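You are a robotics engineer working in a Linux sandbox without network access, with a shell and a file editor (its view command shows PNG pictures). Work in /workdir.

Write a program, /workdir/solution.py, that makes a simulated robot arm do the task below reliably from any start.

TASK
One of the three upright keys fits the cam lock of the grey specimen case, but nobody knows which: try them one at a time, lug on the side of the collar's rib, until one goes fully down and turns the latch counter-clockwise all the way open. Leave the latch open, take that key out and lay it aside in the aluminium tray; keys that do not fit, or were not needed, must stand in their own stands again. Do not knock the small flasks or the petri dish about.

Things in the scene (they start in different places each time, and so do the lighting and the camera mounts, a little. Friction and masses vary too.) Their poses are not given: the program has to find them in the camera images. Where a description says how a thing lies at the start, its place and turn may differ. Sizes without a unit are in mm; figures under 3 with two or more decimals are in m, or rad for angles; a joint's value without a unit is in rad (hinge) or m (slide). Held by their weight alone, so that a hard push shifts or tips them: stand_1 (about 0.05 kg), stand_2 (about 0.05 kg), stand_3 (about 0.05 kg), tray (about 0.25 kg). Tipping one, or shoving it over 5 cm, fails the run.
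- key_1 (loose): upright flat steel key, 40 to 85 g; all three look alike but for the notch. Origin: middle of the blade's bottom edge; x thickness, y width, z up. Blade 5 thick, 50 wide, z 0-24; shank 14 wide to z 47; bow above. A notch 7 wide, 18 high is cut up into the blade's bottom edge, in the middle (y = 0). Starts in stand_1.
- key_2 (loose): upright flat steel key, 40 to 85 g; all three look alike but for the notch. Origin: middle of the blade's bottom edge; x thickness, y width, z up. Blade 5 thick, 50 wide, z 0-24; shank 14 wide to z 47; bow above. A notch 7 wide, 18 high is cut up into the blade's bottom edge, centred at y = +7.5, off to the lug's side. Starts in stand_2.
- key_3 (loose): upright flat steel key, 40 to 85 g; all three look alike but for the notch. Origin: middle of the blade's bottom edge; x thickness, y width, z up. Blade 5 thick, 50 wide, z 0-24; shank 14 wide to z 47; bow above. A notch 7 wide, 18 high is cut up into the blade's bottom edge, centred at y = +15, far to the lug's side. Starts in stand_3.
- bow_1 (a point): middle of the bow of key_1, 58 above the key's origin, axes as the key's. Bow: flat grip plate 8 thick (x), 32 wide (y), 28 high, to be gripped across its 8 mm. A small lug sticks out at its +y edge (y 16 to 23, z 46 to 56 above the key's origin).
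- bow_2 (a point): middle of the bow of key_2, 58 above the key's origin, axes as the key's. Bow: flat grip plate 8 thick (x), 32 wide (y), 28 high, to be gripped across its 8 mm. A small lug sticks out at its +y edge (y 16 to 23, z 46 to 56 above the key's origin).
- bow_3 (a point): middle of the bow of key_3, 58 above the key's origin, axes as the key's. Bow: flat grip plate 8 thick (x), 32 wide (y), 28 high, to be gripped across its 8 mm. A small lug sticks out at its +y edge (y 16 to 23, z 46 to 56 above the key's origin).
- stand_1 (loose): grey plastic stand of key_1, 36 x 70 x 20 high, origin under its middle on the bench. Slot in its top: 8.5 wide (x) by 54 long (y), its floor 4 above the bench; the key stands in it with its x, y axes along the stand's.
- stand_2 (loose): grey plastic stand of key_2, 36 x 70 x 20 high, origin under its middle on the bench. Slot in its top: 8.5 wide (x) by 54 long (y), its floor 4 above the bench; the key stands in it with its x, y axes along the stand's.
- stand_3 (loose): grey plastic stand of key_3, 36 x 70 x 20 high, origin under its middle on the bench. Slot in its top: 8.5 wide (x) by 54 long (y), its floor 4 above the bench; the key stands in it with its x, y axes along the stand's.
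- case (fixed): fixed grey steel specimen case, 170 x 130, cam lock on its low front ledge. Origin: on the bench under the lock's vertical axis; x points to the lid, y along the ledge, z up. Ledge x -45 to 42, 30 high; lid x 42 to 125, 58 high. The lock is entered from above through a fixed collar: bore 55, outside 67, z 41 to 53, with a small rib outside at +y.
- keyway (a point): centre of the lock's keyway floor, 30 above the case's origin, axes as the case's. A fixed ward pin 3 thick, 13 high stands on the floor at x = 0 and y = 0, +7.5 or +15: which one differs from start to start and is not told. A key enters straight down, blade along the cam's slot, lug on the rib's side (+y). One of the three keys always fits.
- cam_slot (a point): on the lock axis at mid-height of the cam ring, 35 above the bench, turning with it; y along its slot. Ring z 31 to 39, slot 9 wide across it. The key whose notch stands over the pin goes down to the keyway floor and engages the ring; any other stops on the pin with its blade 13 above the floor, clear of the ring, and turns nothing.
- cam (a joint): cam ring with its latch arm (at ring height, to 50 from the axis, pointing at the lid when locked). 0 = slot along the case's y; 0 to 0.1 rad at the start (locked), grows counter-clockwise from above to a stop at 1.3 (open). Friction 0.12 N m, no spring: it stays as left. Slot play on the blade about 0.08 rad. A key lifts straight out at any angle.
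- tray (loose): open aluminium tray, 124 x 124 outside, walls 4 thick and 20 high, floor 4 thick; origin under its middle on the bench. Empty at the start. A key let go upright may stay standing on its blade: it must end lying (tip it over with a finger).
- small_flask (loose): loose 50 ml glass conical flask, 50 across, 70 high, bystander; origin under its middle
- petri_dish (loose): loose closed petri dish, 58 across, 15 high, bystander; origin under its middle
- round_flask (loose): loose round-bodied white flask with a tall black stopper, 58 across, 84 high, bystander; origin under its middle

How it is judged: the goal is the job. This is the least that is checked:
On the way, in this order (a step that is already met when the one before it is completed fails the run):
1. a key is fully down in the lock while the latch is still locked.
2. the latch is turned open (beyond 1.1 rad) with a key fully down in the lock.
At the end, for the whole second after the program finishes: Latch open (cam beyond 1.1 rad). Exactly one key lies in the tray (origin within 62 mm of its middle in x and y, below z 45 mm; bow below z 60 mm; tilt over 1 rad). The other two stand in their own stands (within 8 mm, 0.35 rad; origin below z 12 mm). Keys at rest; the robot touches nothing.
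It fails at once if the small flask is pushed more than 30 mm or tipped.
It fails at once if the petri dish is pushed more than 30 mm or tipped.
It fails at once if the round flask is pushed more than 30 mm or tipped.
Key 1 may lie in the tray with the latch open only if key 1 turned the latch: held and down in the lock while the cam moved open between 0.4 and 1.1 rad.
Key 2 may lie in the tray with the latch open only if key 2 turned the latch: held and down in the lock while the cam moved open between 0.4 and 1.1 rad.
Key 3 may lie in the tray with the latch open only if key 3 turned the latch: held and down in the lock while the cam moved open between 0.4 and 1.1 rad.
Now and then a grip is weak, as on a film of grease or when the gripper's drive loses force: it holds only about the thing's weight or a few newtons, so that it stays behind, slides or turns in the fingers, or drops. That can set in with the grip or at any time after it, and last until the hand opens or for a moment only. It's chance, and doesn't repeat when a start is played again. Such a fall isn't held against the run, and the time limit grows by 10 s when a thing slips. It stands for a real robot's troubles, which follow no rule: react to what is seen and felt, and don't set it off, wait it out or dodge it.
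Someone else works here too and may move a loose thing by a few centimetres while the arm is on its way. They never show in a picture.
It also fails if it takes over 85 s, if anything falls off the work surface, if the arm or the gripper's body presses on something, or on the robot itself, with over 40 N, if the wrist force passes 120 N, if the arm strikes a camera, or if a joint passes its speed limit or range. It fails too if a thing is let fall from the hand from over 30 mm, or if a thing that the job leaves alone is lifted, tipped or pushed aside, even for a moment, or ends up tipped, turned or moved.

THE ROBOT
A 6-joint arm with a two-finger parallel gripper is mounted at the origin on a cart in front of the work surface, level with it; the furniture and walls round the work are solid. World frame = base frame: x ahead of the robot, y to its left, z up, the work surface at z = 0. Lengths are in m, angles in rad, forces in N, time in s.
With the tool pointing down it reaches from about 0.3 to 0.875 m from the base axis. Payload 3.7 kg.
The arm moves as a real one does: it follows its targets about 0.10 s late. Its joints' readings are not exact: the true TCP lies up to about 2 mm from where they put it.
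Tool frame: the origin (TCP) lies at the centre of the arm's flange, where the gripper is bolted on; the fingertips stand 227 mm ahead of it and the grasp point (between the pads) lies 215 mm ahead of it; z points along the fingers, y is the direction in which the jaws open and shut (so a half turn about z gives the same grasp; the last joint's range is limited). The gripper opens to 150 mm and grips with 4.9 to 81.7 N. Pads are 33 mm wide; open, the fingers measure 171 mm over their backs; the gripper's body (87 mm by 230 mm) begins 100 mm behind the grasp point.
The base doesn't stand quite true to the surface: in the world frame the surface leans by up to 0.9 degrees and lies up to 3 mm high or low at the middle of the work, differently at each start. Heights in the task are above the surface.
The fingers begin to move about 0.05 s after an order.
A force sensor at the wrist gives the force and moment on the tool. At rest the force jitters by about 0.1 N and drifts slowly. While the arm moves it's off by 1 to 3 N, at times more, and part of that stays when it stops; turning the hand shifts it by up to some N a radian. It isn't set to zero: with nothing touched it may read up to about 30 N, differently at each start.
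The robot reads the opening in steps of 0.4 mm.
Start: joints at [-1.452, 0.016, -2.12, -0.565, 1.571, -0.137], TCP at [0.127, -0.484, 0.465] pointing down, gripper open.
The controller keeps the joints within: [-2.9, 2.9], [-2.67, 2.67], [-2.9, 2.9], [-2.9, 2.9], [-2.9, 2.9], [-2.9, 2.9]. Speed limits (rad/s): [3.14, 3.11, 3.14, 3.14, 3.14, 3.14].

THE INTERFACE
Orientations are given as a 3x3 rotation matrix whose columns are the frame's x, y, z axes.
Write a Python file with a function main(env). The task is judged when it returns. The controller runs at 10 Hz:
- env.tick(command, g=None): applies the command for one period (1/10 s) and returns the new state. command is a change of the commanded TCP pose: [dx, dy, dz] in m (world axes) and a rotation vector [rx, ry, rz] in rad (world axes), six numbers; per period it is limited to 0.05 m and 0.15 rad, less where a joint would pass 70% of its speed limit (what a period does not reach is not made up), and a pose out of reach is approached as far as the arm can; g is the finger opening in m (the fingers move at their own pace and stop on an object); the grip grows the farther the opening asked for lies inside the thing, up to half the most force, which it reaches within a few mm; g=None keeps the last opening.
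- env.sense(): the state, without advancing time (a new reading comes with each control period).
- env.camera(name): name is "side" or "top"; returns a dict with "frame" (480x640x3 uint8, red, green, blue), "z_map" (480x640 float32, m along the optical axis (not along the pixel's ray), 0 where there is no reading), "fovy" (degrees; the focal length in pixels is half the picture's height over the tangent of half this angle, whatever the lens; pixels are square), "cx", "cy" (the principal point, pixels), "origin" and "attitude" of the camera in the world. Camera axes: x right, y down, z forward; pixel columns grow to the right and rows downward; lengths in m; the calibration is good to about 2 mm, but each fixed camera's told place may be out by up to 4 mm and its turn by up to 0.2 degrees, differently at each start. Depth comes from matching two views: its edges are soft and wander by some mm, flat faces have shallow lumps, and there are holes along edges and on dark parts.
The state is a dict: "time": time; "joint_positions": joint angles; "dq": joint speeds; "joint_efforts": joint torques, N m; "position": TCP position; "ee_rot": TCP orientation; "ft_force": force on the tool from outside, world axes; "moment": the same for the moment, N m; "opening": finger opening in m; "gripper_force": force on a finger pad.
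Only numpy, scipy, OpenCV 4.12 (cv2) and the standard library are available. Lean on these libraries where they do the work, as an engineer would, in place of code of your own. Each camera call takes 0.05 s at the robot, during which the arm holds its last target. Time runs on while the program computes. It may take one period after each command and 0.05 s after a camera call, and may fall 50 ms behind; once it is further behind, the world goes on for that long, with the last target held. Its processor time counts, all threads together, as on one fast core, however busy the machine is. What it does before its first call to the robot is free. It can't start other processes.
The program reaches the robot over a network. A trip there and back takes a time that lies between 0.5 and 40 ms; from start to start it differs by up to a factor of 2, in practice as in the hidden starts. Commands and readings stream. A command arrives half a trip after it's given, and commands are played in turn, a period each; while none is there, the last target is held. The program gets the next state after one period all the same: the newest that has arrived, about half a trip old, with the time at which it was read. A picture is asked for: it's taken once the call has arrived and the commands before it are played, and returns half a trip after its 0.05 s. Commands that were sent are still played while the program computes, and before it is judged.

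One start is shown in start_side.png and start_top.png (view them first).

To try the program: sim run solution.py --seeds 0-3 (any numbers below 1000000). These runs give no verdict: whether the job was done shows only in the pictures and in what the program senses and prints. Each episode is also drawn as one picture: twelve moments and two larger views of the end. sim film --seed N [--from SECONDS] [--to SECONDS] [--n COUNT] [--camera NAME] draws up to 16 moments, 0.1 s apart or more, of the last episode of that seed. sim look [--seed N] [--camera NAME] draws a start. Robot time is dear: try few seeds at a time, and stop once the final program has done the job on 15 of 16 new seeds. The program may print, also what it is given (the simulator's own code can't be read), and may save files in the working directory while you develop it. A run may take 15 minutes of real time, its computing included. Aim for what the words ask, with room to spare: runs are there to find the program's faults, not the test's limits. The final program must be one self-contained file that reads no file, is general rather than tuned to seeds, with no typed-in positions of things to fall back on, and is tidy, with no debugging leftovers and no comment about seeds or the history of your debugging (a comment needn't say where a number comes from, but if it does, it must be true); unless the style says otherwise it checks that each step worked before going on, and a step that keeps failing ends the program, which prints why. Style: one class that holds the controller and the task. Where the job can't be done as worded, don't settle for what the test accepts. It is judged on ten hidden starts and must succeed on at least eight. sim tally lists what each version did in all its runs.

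View /workdir/start_side.png

View /workdir/start_top.png

```bash
cd /workdir; ls -la; sim --help; nproc; python3 -c "import numpy,scipy,cv2;print(numpy.__version__,scipy.__version__,cv2.__version__)"; python3 -c "import matplotlib"
```

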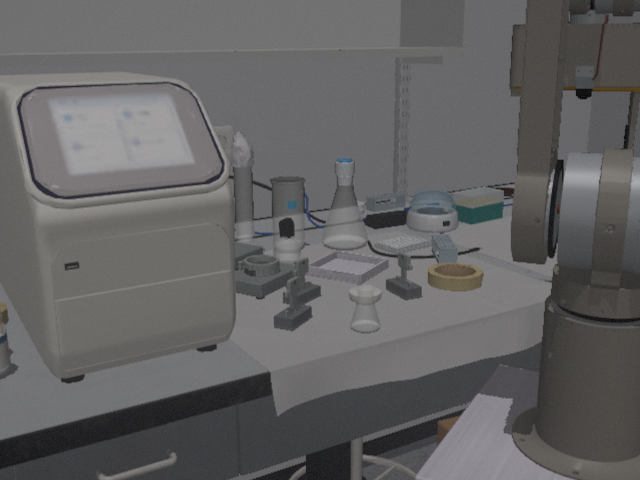

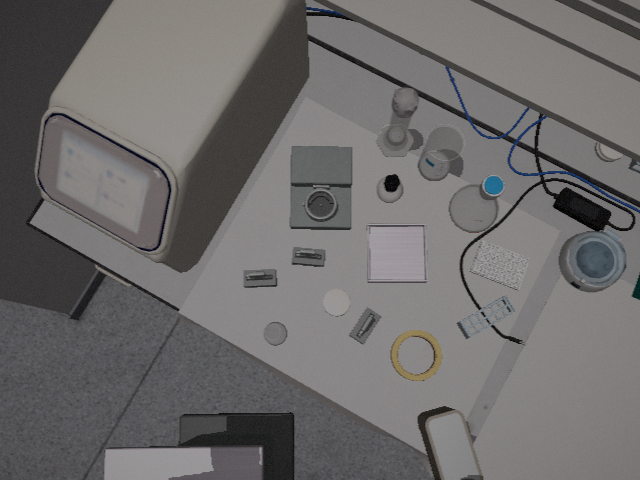

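```text
total 896
drwxr-xr-x  3 agent agent   4096 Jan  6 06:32 .
drwxr-xr-x 23 root  root    4096 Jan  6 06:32 ..
drwxr-xr-x  2 agent agent   4096 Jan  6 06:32 pics
-rw-r--r--  1 agent agent 428572 Jan  1  1970 start_side.png
-rw-r--r--  1 agent agent 471566 Jan  1  1970 start_top.png
usage: sim [-h] {run,look,film,tally} ...

positional arguments:
  {run,look,film,tally}

options:
  -h, --help            show this help message and exit
4
2.3.5 1.16.1 4.12.0
Traceback (most recent call last):
  File "<string>", line 1, in <module>
    import matplotlib
ModuleNotFoundError: No module named 'matplotlib'
```

```bash
cd /workdir; for c in run look film tally; do sim $c --help; done; ls pics
cat > grab.py <<'E'
import numpy as np, pickle, time, os
def main(env):
    s=env.sense()
    print(s)
    d={'s':s}
    for n in ('top','side'):
        d[n]=[env.camera(n) for _ in range(4)]
        print({k:v for k,v in d[n][0].items() if k not in('frame','z_map')})
    k=0
    while os.path.exists(f'data/g{k}.pkl'): k+=1
    pickle.dump(d,open(f'data/g{k}.pkl','wb'))
    print('saved',k)
E
mkdir -p data; time sim run grab.py --seeds 0
```

```text
usage: sim run [-h] [--seeds SEEDS] [--film] program

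positional arguments:
  program

options:
  -h, --help     show this help message and exit
  --seeds SEEDS
  --film
usage: sim look [-h] [--seed SEED] [--camera CAMERA]

options:
  -h, --help       show this help message and exit
  --seed SEED
  --camera CAMERA
usage: sim film [-h] [--seed SEED] [--from START] [--to STOP] [--n N]
                [--camera CAMERA]

options:
  -h, --help       show this help message and exit
  --seed SEED
  --from START
  --to STOP
  --n N
  --camera CAMERA
usage: sim tally [-h] [program]

positional arguments:
  program

options:
  -h, --help  show this help message and exit
seed 0: ran (1.77 s)
  peaks (forces smoothed over 0.04 s; joint_speed as a share of its limit): {'wrist_N': 0.02, 'joint_speed': 0.0}
  printed:
    {'time': 0.0, 'joint_positions': array([-1.4518069 ,  0.01639781, -2.12045839, -0.56427214,  1.57079995,
           -0.13682001]), 'dq': array([ 5.66958297e-04, -2.62951174e-04, -4.85640025e-04, -3.78084737e-05,
           -8.47366957e-04,  5.74827460e-04]), 'joint_efforts': array([-1.97395788e-02, -1.71114750e+01,  1.68565891e+01, -4.81018148e+00,
           -7.00697990e-03,  1.44604731e-02]), 'position': array([ 0.12650871, -0.48356971,  0.46466708]), 'ee_rot': array([[ 2.53028402e-01, -9.67458828e-01, -2.08625753e-04],
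           [-9.67457231e-01, -2.53028367e-01,  1.77552375e-03],
           [-1.77053436e-03, -2.47421445e-04, -9.99998402e-01]]), 'ft_force': array([  5.90656429,  11.32454242, -18.96682981]), 'moment': array([ 0.38950738, -0.01800734,  0.11159414]), 'gripper_force': 0.0, 'opening': 0.150136}
    {'fovy': 39.94634068162718, 'cx': 317.9682830207427, 'cy': 240.52961082593606, 'origin': array([ 0.31723219, -0.28363422,  1.36321522]), 'attitude': array([[ 0.00401388, -0.98395569,  0.17836786],
           [-0.99997492, -0.00290867,  0.00645731],
           [-0.00583489, -0.1783893 , -0.98394269]])}
    {'fovy': 36.418681393457994, 'cx': 314.2432133874464, 'cy': 251.00873163214825, 'origin': array([-0.12194653,  0.79635715,  0.45277898]), 'attitude': array([[-0.86205786, -0.12881778,  0.49016551],
           [-0.5064278 ,  0.25649514, -0.82325034],
           [-0.0196758 , -0.95792287, -0.28635056]])}
    saved 0
1 run

real	0m12.185s
user	0m0.033s
sys	0m0.007s
```

```bash
cd /workdir; sed -i "s/    print(s)//; s/        print({k.*//" grab.py
cat > grab.py <<'E'
import numpy as np, pickle, time, os
def main(env):
    s=env.sense()
    d={'s':s}
    for n in ('top','side'):
        d[n]=[env.camera(n) for _ in range(4)]
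    k='%.5f'%d['top'][0]['fovy']
    pickle.dump(d,open(f'data/h{k}.pkl','wb'))
    print('saved',k, d['top'][0]['origin'],d['side'][0]['origin'])
E
time sim run grab.py --seeds 1-7; ls data pics
```

```text
seed 1: ran (1.77 s)
  peaks (forces smoothed over 0.04 s; joint_speed as a share of its limit): {'wrist_N': 0.02, 'joint_speed': 0.0}
  printed:
    saved 39.94634 [ 0.33600426 -0.28258289  1.3600089 ] [-0.09872748  0.80568237  0.47076308]
seed 2: ran (1.77 s)
  peaks (forces smoothed over 0.04 s; joint_speed as a share of its limit): {'wrist_N': 0.02, 'joint_speed': 0.0}
  printed:
    saved 39.94634 [ 0.29999512 -0.30466531  1.38281447] [-0.10122961  0.79419701  0.46754976]
seed 3: ran (1.81 s)
  peaks (forces smoothed over 0.04 s; joint_speed as a share of its limit): {'wrist_N': 0.02, 'joint_speed': 0.0}
  printed:
    saved 39.94634 [ 0.29863214 -0.29676244  1.37360411] [-0.12910893  0.79371875  0.44726037]
seed 4: ran (1.76 s)
  peaks (forces smoothed over 0.04 s; joint_speed as a share of its limit): {'wrist_N': 0.04, 'joint_speed': 0.0}
  printed:
    saved 39.94634 [ 0.33286595 -0.28161068  1.35981377] [-0.11129582  0.80849626  0.47015933]
seed 5: ran (1.78 s)
  peaks (forces smoothed over 0.04 s; joint_speed as a share of its limit): {'wrist_N': 0.03, 'joint_speed': 0.0}
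  printed:
    saved 39.94634 [ 0.29508675 -0.30249305  1.38353872] [-0.09235273  0.78943719  0.46183217]
seed 6: ran (1.77 s)
  peaks (forces smoothed over 0.04 s; joint_speed as a share of its limit): {'wrist_N': 0.02, 'joint_speed': 0.0}
  printed:
    saved 39.94634 [ 0.31818674 -0.30749472  1.38868586] [-0.11336038  0.79193427  0.47574403]
seed 7: ran (1.8 s)
  peaks (forces smoothed over 0.04 s; joint_speed as a share of its limit): {'wrist_N': 0.04, 'joint_speed': 0.0}
  printed:
    saved 39.94634 [ 0.31143569 -0.29020542  1.35360308] [-0.12286237  0.77461857  0.44362191]
7 run
data:
g0.pkl
h39.94634.pkl

pics:

real	0m29.055s
user	0m0.038s
sys	0m0.004s
```

```bash
cd /workdir; sed -i "s/k='%.5f'%d\['top'\]\[0\]\['fovy'\]/k='%.4f'%d['top'][0]['origin'][0]/" grab.py; mv data/h39.94634.pkl data/g7.pkl; sim run grab.py --seeds 1-6 | grep saved | awk '{print "mv data/h"$2".pkl data/g"NR".pkl"}' | sh; ls data
cat > v.py <<'E'
import pickle,numpy as np,cv2
for n in ('top','side'):
    ims=[pickle.load(open(f'data/g{k}.pkl','rb'))[n][0]['frame'][...,::-1] for k in range(1,7)]
    cv2.imwrite(f'pics/all_{n}.png',np.vstack([np.hstack(ims[:3]),np.hstack(ims[3:])]))
E
python3 v.py
```

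View /workdir/pics/all_top.png

View /workdir/pics/all_side.png

```text
g0.pkl
g1.pkl
g2.pkl
g3.pkl
g4.pkl
g5.pkl
g6.pkl
g7.pkl
```

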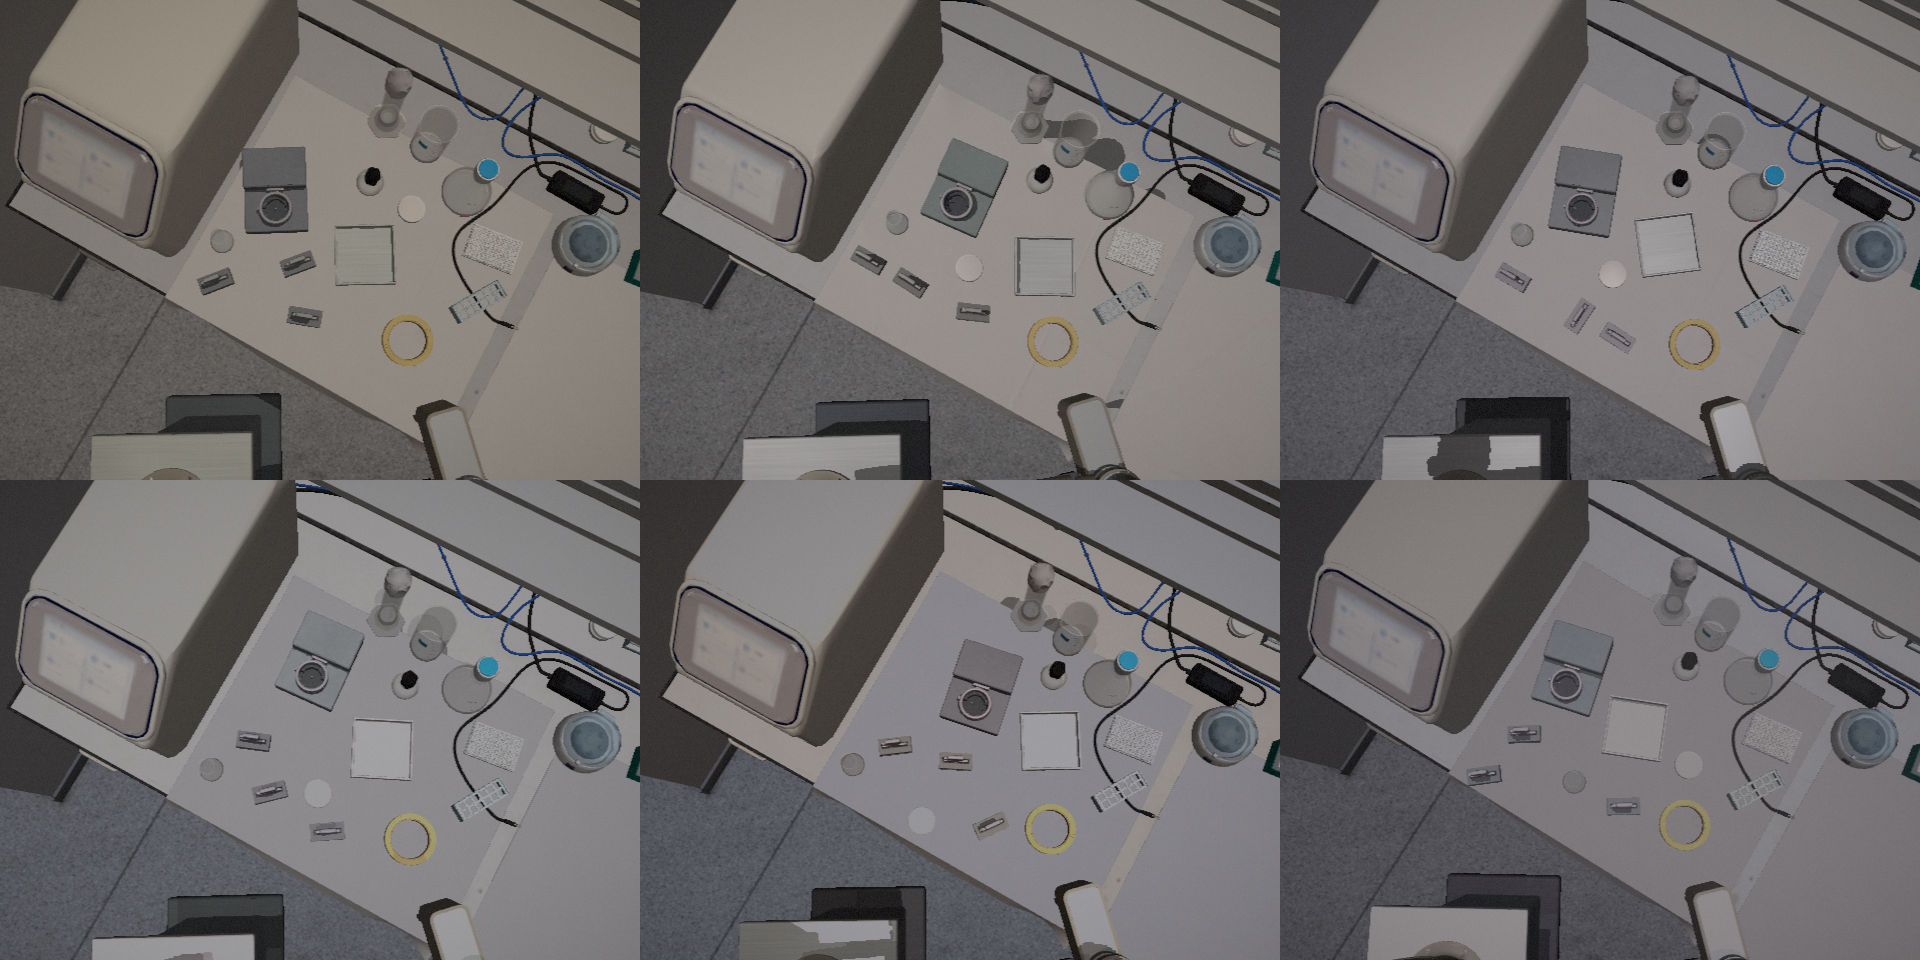

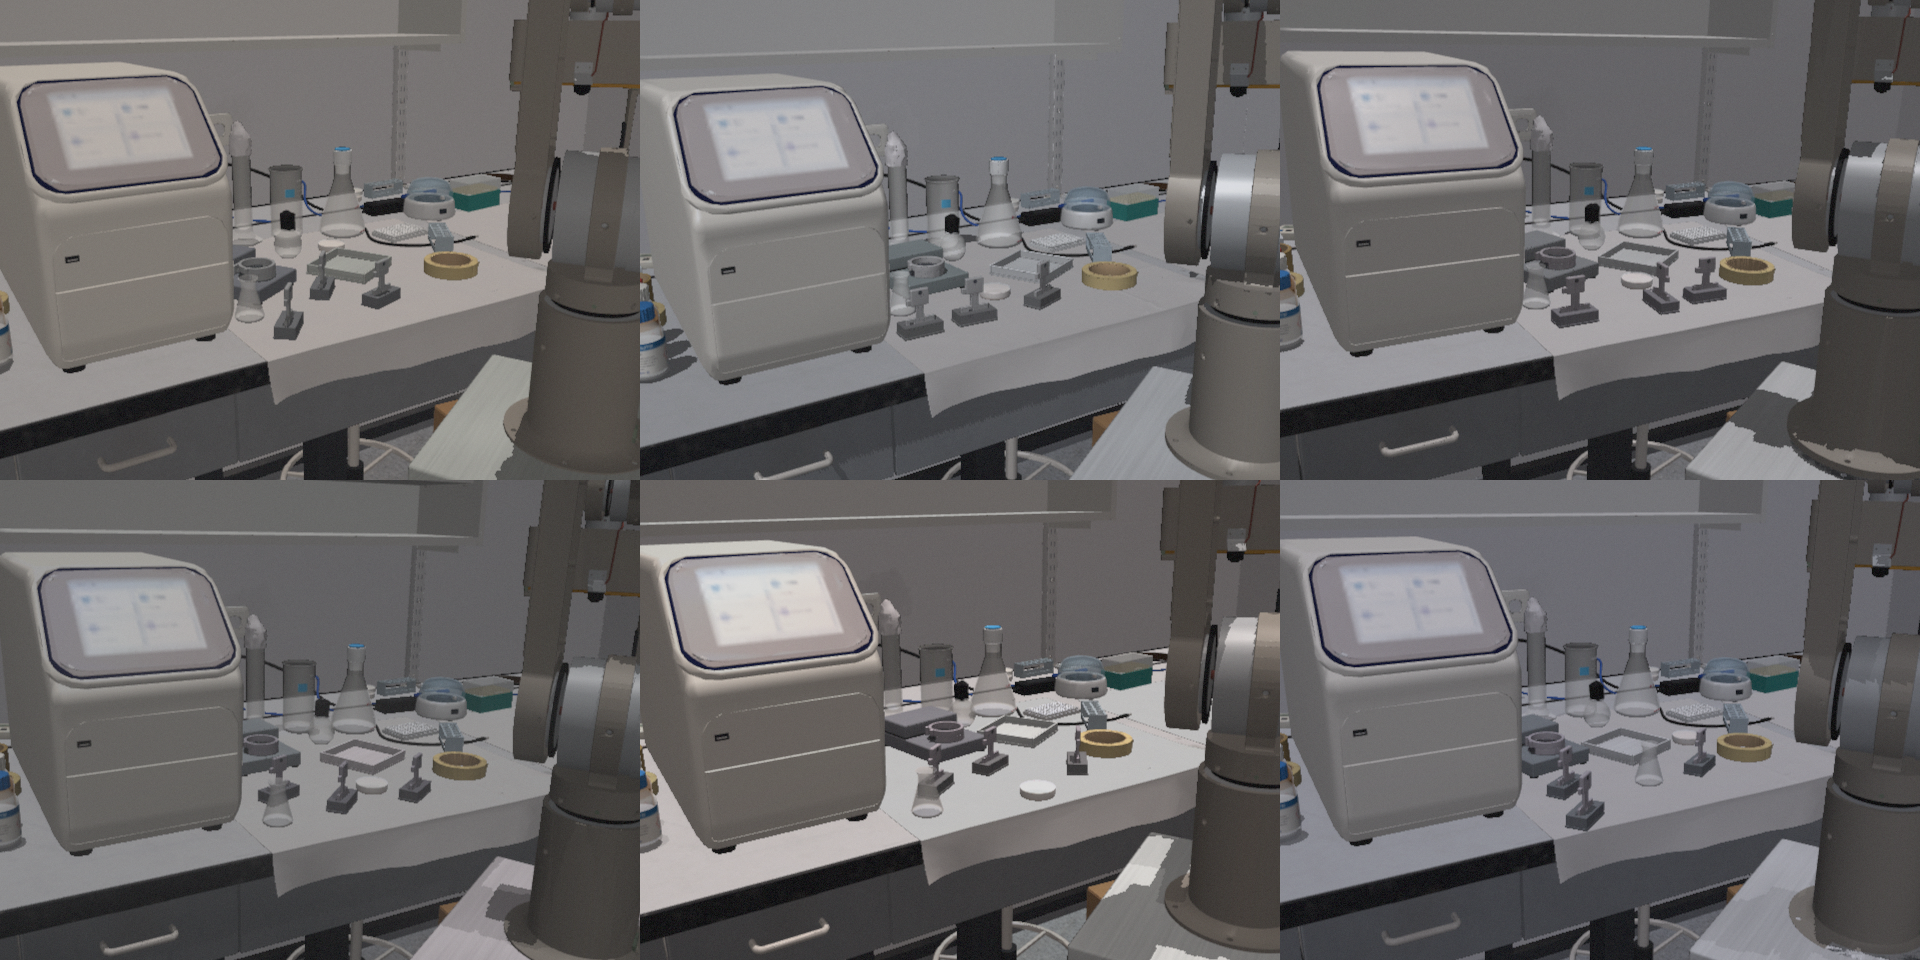

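```bash
cd /workdir; cat > u.py <<'E'
import pickle,numpy as np,cv2
def load(k): return pickle.load(open(f'data/g{k}.pkl','rb'))
def cloud(c,z=None):
    z=c['z_map'] if z is None else z
    f=240/np.tan(np.radians(c['fovy'])/2)
    v,u=np.mgrid[:480,:640]
    P=np.stack([(u-c['cx'])/f*z,(v-c['cy'])/f*z,z],-1)@c['attitude'].T+c['origin']
    P[z==0]=np.nan
    return P
def col(h,lo=-.01,hi=.09):
    im=cv2.applyColorMap(np.clip(np.nan_to_num((h-lo)/(hi-lo))*255,0,255).astype(np.uint8),cv2.COLORMAP_TURBO); im[np.isnan(h)]=0
    return im
E
cat > v.py <<'E'
from u import *
import sys
d=load(int(sys.argv[1]))
rows=[]
for n,sl in (('top',np.s_[130:370,190:440]),('side',np.s_[200:350,200:450])):
    c=d[n][0]; P=cloud(c)
    rgb=np.mean([x['frame'] for x in d[n]],0)[...,::-1]*1.5
    r=np.hstack([np.clip(rgb,0,255).astype(np.uint8)[sl],col(P[...,2])[sl]])
    rows.append(cv2.resize(r,None,fx=4,fy=4,interpolation=cv2.INTER_NEAREST))
    Z=np.array([x['z_map'][sl] for x in d[n]]);ok=(Z>0).all(0)
    print(n,'temporal sd',np.median(Z.std(0,ddof=1)[ok]),np.std([x['frame'][sl] for x in d[n]],0,ddof=1).mean())
cv2.imwrite('pics/z.png',np.vstack(rows))
E
python3 v.py 0
```

View /workdir/pics/z.png

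```text
top temporal sd 0.0029673218 1.3861665232317535
side temporal sd 0.0034210663 1.3701624871449165
```

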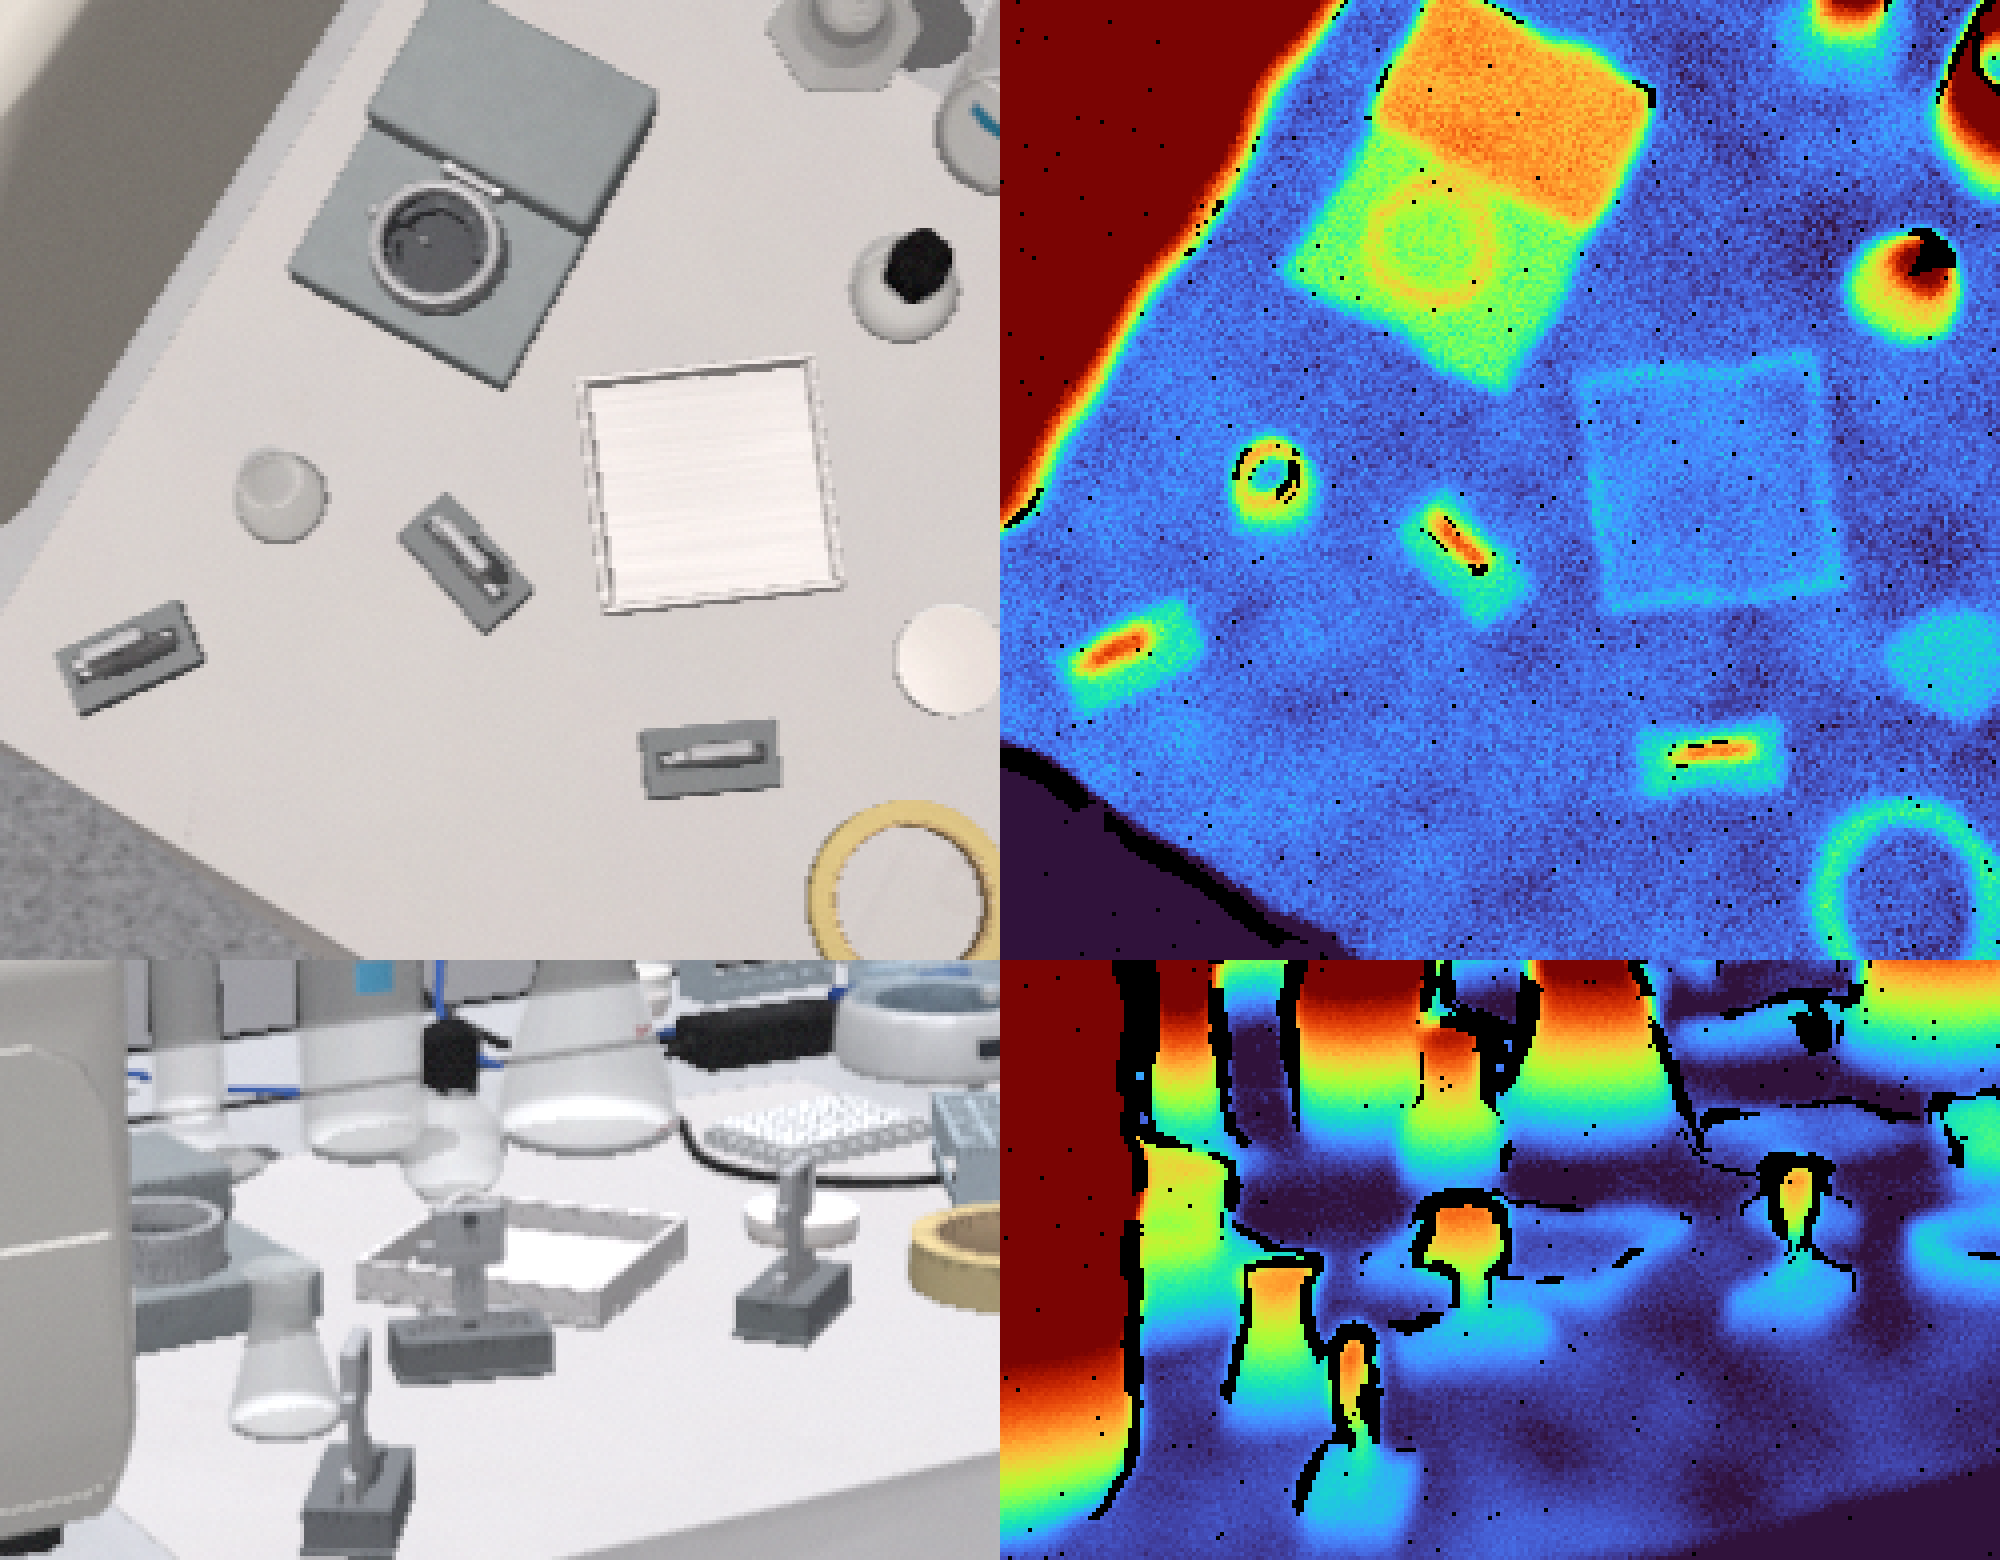

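```bash
cd /workdir; cat > v2.py <<'E'
from u import *
from scipy import ndimage as ni
rows=[]
for k in range(8):
    d=load(k); c=d['top'][0]
    Z=np.array([x['z_map'] for x in d['top']]); z=Z.sum(0)/np.maximum((Z>0).sum(0),1)
    P=cloud(c,z); h=np.nan_to_num(P[...,2])
    rgb=np.mean([x['frame'] for x in d['top']],0)[...,::-1]*1.6
    m=(h>.05)&(P[...,0]>.25)&(P[...,0]<.6)
    l,n=ni.label(m); r=[]
    for i in range(1,n+1):
        v,u=np.nonzero(l==i)
        if 30<len(v)<150 and np.ptp(P[v,u,:2]@np.linalg.svd(P[v,u,:2]-P[v,u,:2].mean(0))[2][1])<.022:
            cv,cu=int(v.mean()),int(u.mean()); print(k,len(v),P[v,u].mean(0).round(3))
            r.append(cv2.resize(np.clip(rgb[cv-22:cv+26,cu-24:cu+24],0,255).astype(np.uint8),None,fx=7,fy=7,interpolation=cv2.INTER_NEAREST))
    while len(r)<3:r.append(np.zeros((336,336,3),np.uint8))
    rows.append(np.hstack(r[:3]))
cv2.imwrite('pics/z.png',np.hstack([np.vstack(rows[:4]),np.vstack(rows[4:])]))
E
python3 v2.py
```

View /workdir/pics/z.png

```text
0 31 [ 0.525 -0.153  0.053]
0 74 [ 0.502 -0.25   0.061]
0 110 [ 0.449 -0.079  0.062]
0 64 [ 0.4   -0.375  0.059]
1 60 [ 0.484 -0.25   0.058]
1 52 [ 0.442 -0.927  0.056]
1 60 [ 0.449 -0.079  0.058]
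1 67 [ 0.376 -0.261  0.056]
2 113 [ 0.596 -0.607  0.061]
2 58 [ 0.512 -0.093  0.057]
2 33 [ 0.463 -0.184  0.055]
2 47 [ 0.395 -0.313  0.056]
3 34 [ 0.389 -0.244  0.053]
4 86 [ 0.53  -0.161  0.06 ]
4 80 [ 0.425 -0.189  0.06 ]
4 71 [ 0.34  -0.307  0.058]
5 81 [ 0.504 -0.154  0.061]
5 78 [ 0.468 -0.28   0.06 ]
5 48 [ 0.333 -0.352  0.057]
6 139 [ 0.596 -0.611  0.062]
6 75 [ 0.511 -0.138  0.061]
6 119 [ 0.454 -0.939  0.06 ]
6 77 [ 0.419 -0.057  0.06 ]
6 79 [ 0.364 -0.35   0.06 ]
7 121 [ 0.596 -0.606  0.061]
7 68 [ 0.504 -0.092  0.059]
7 147 [ 0.459 -0.942  0.057]
7 68 [ 0.475 -0.3    0.059]
7 48 [ 0.375 -0.287  0.054]
Traceback (most recent call last):
  File "/workdir/v2.py", line 18, in <module>
    cv2.imwrite('pics/z.png',np.hstack([np.vstack(rows[:4]),np.vstack(rows[4:])]))
                                        ~~~~~~~~~^^^^^^^^^^
ValueError: all the input array dimensions except for the concatenation axis must match exactly, but along dimension 1, the array at index 0 has size 1008 and the array at index 1 has size 861
```

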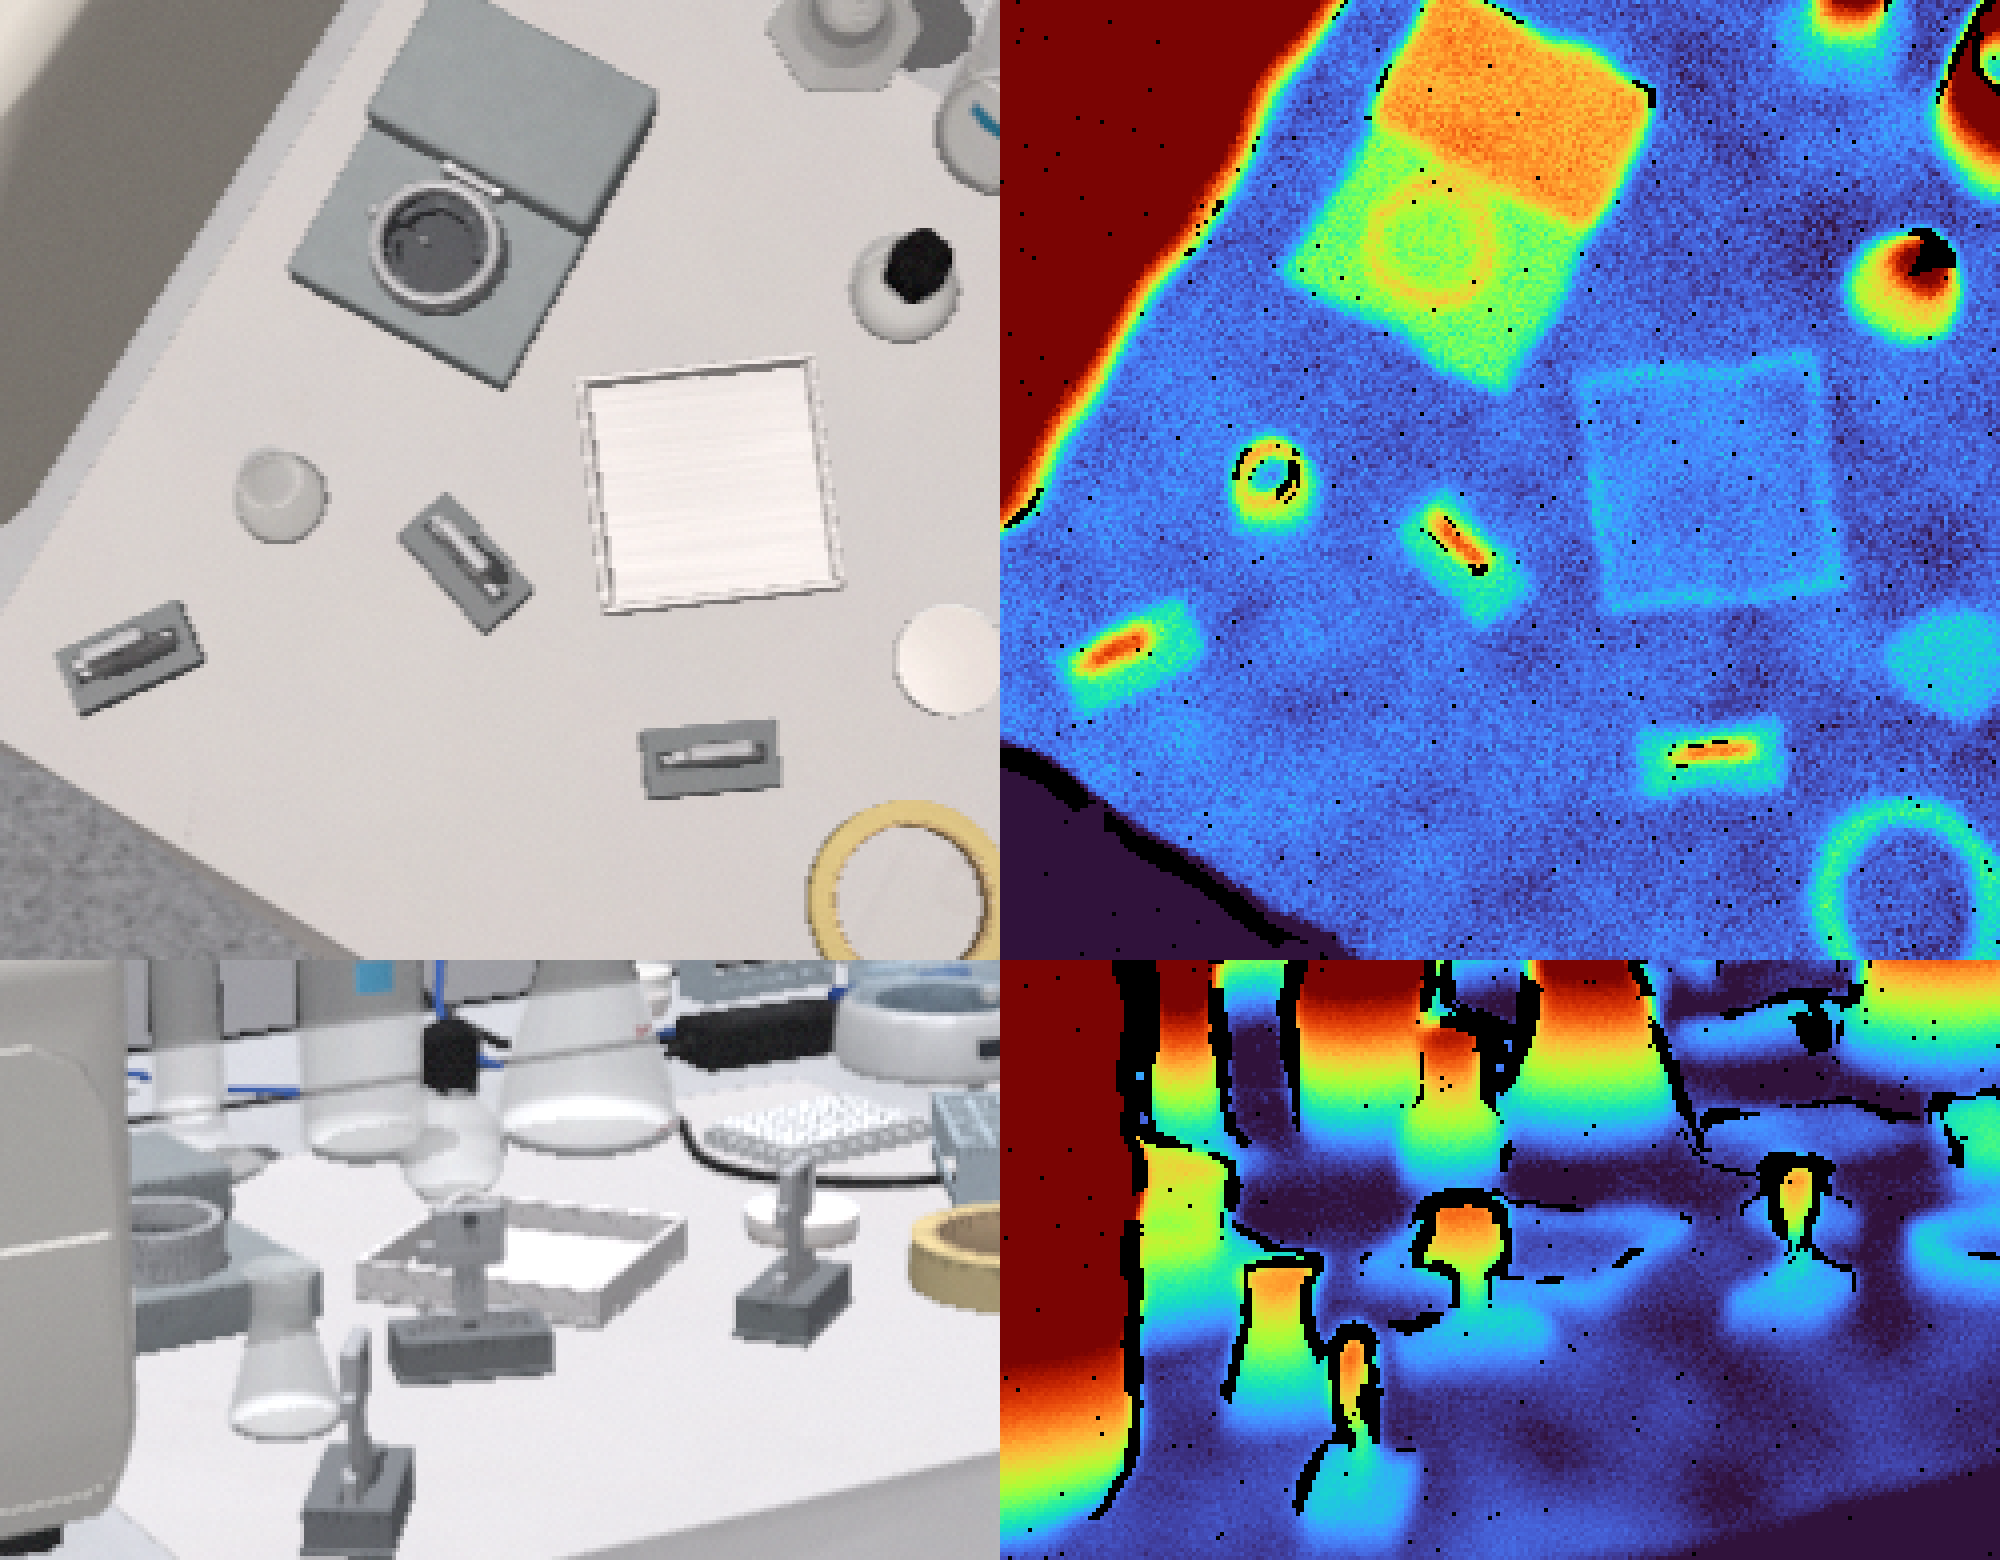

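```bash
cd /workdir; sed -i 's/m=(h>.05)&(P\[...,0\]>.25)&(P\[...,0\]<.6)/m=(h>.042)\&(P[...,0]>.25)\&(P[...,0]<.55)\&(P[...,1]>-.5)/; s/30<len(v)<150/30<len(v)<200/; s/; print(k,len.*//' v2.py; python3 v2.py
```

View /workdir/pics/z.png

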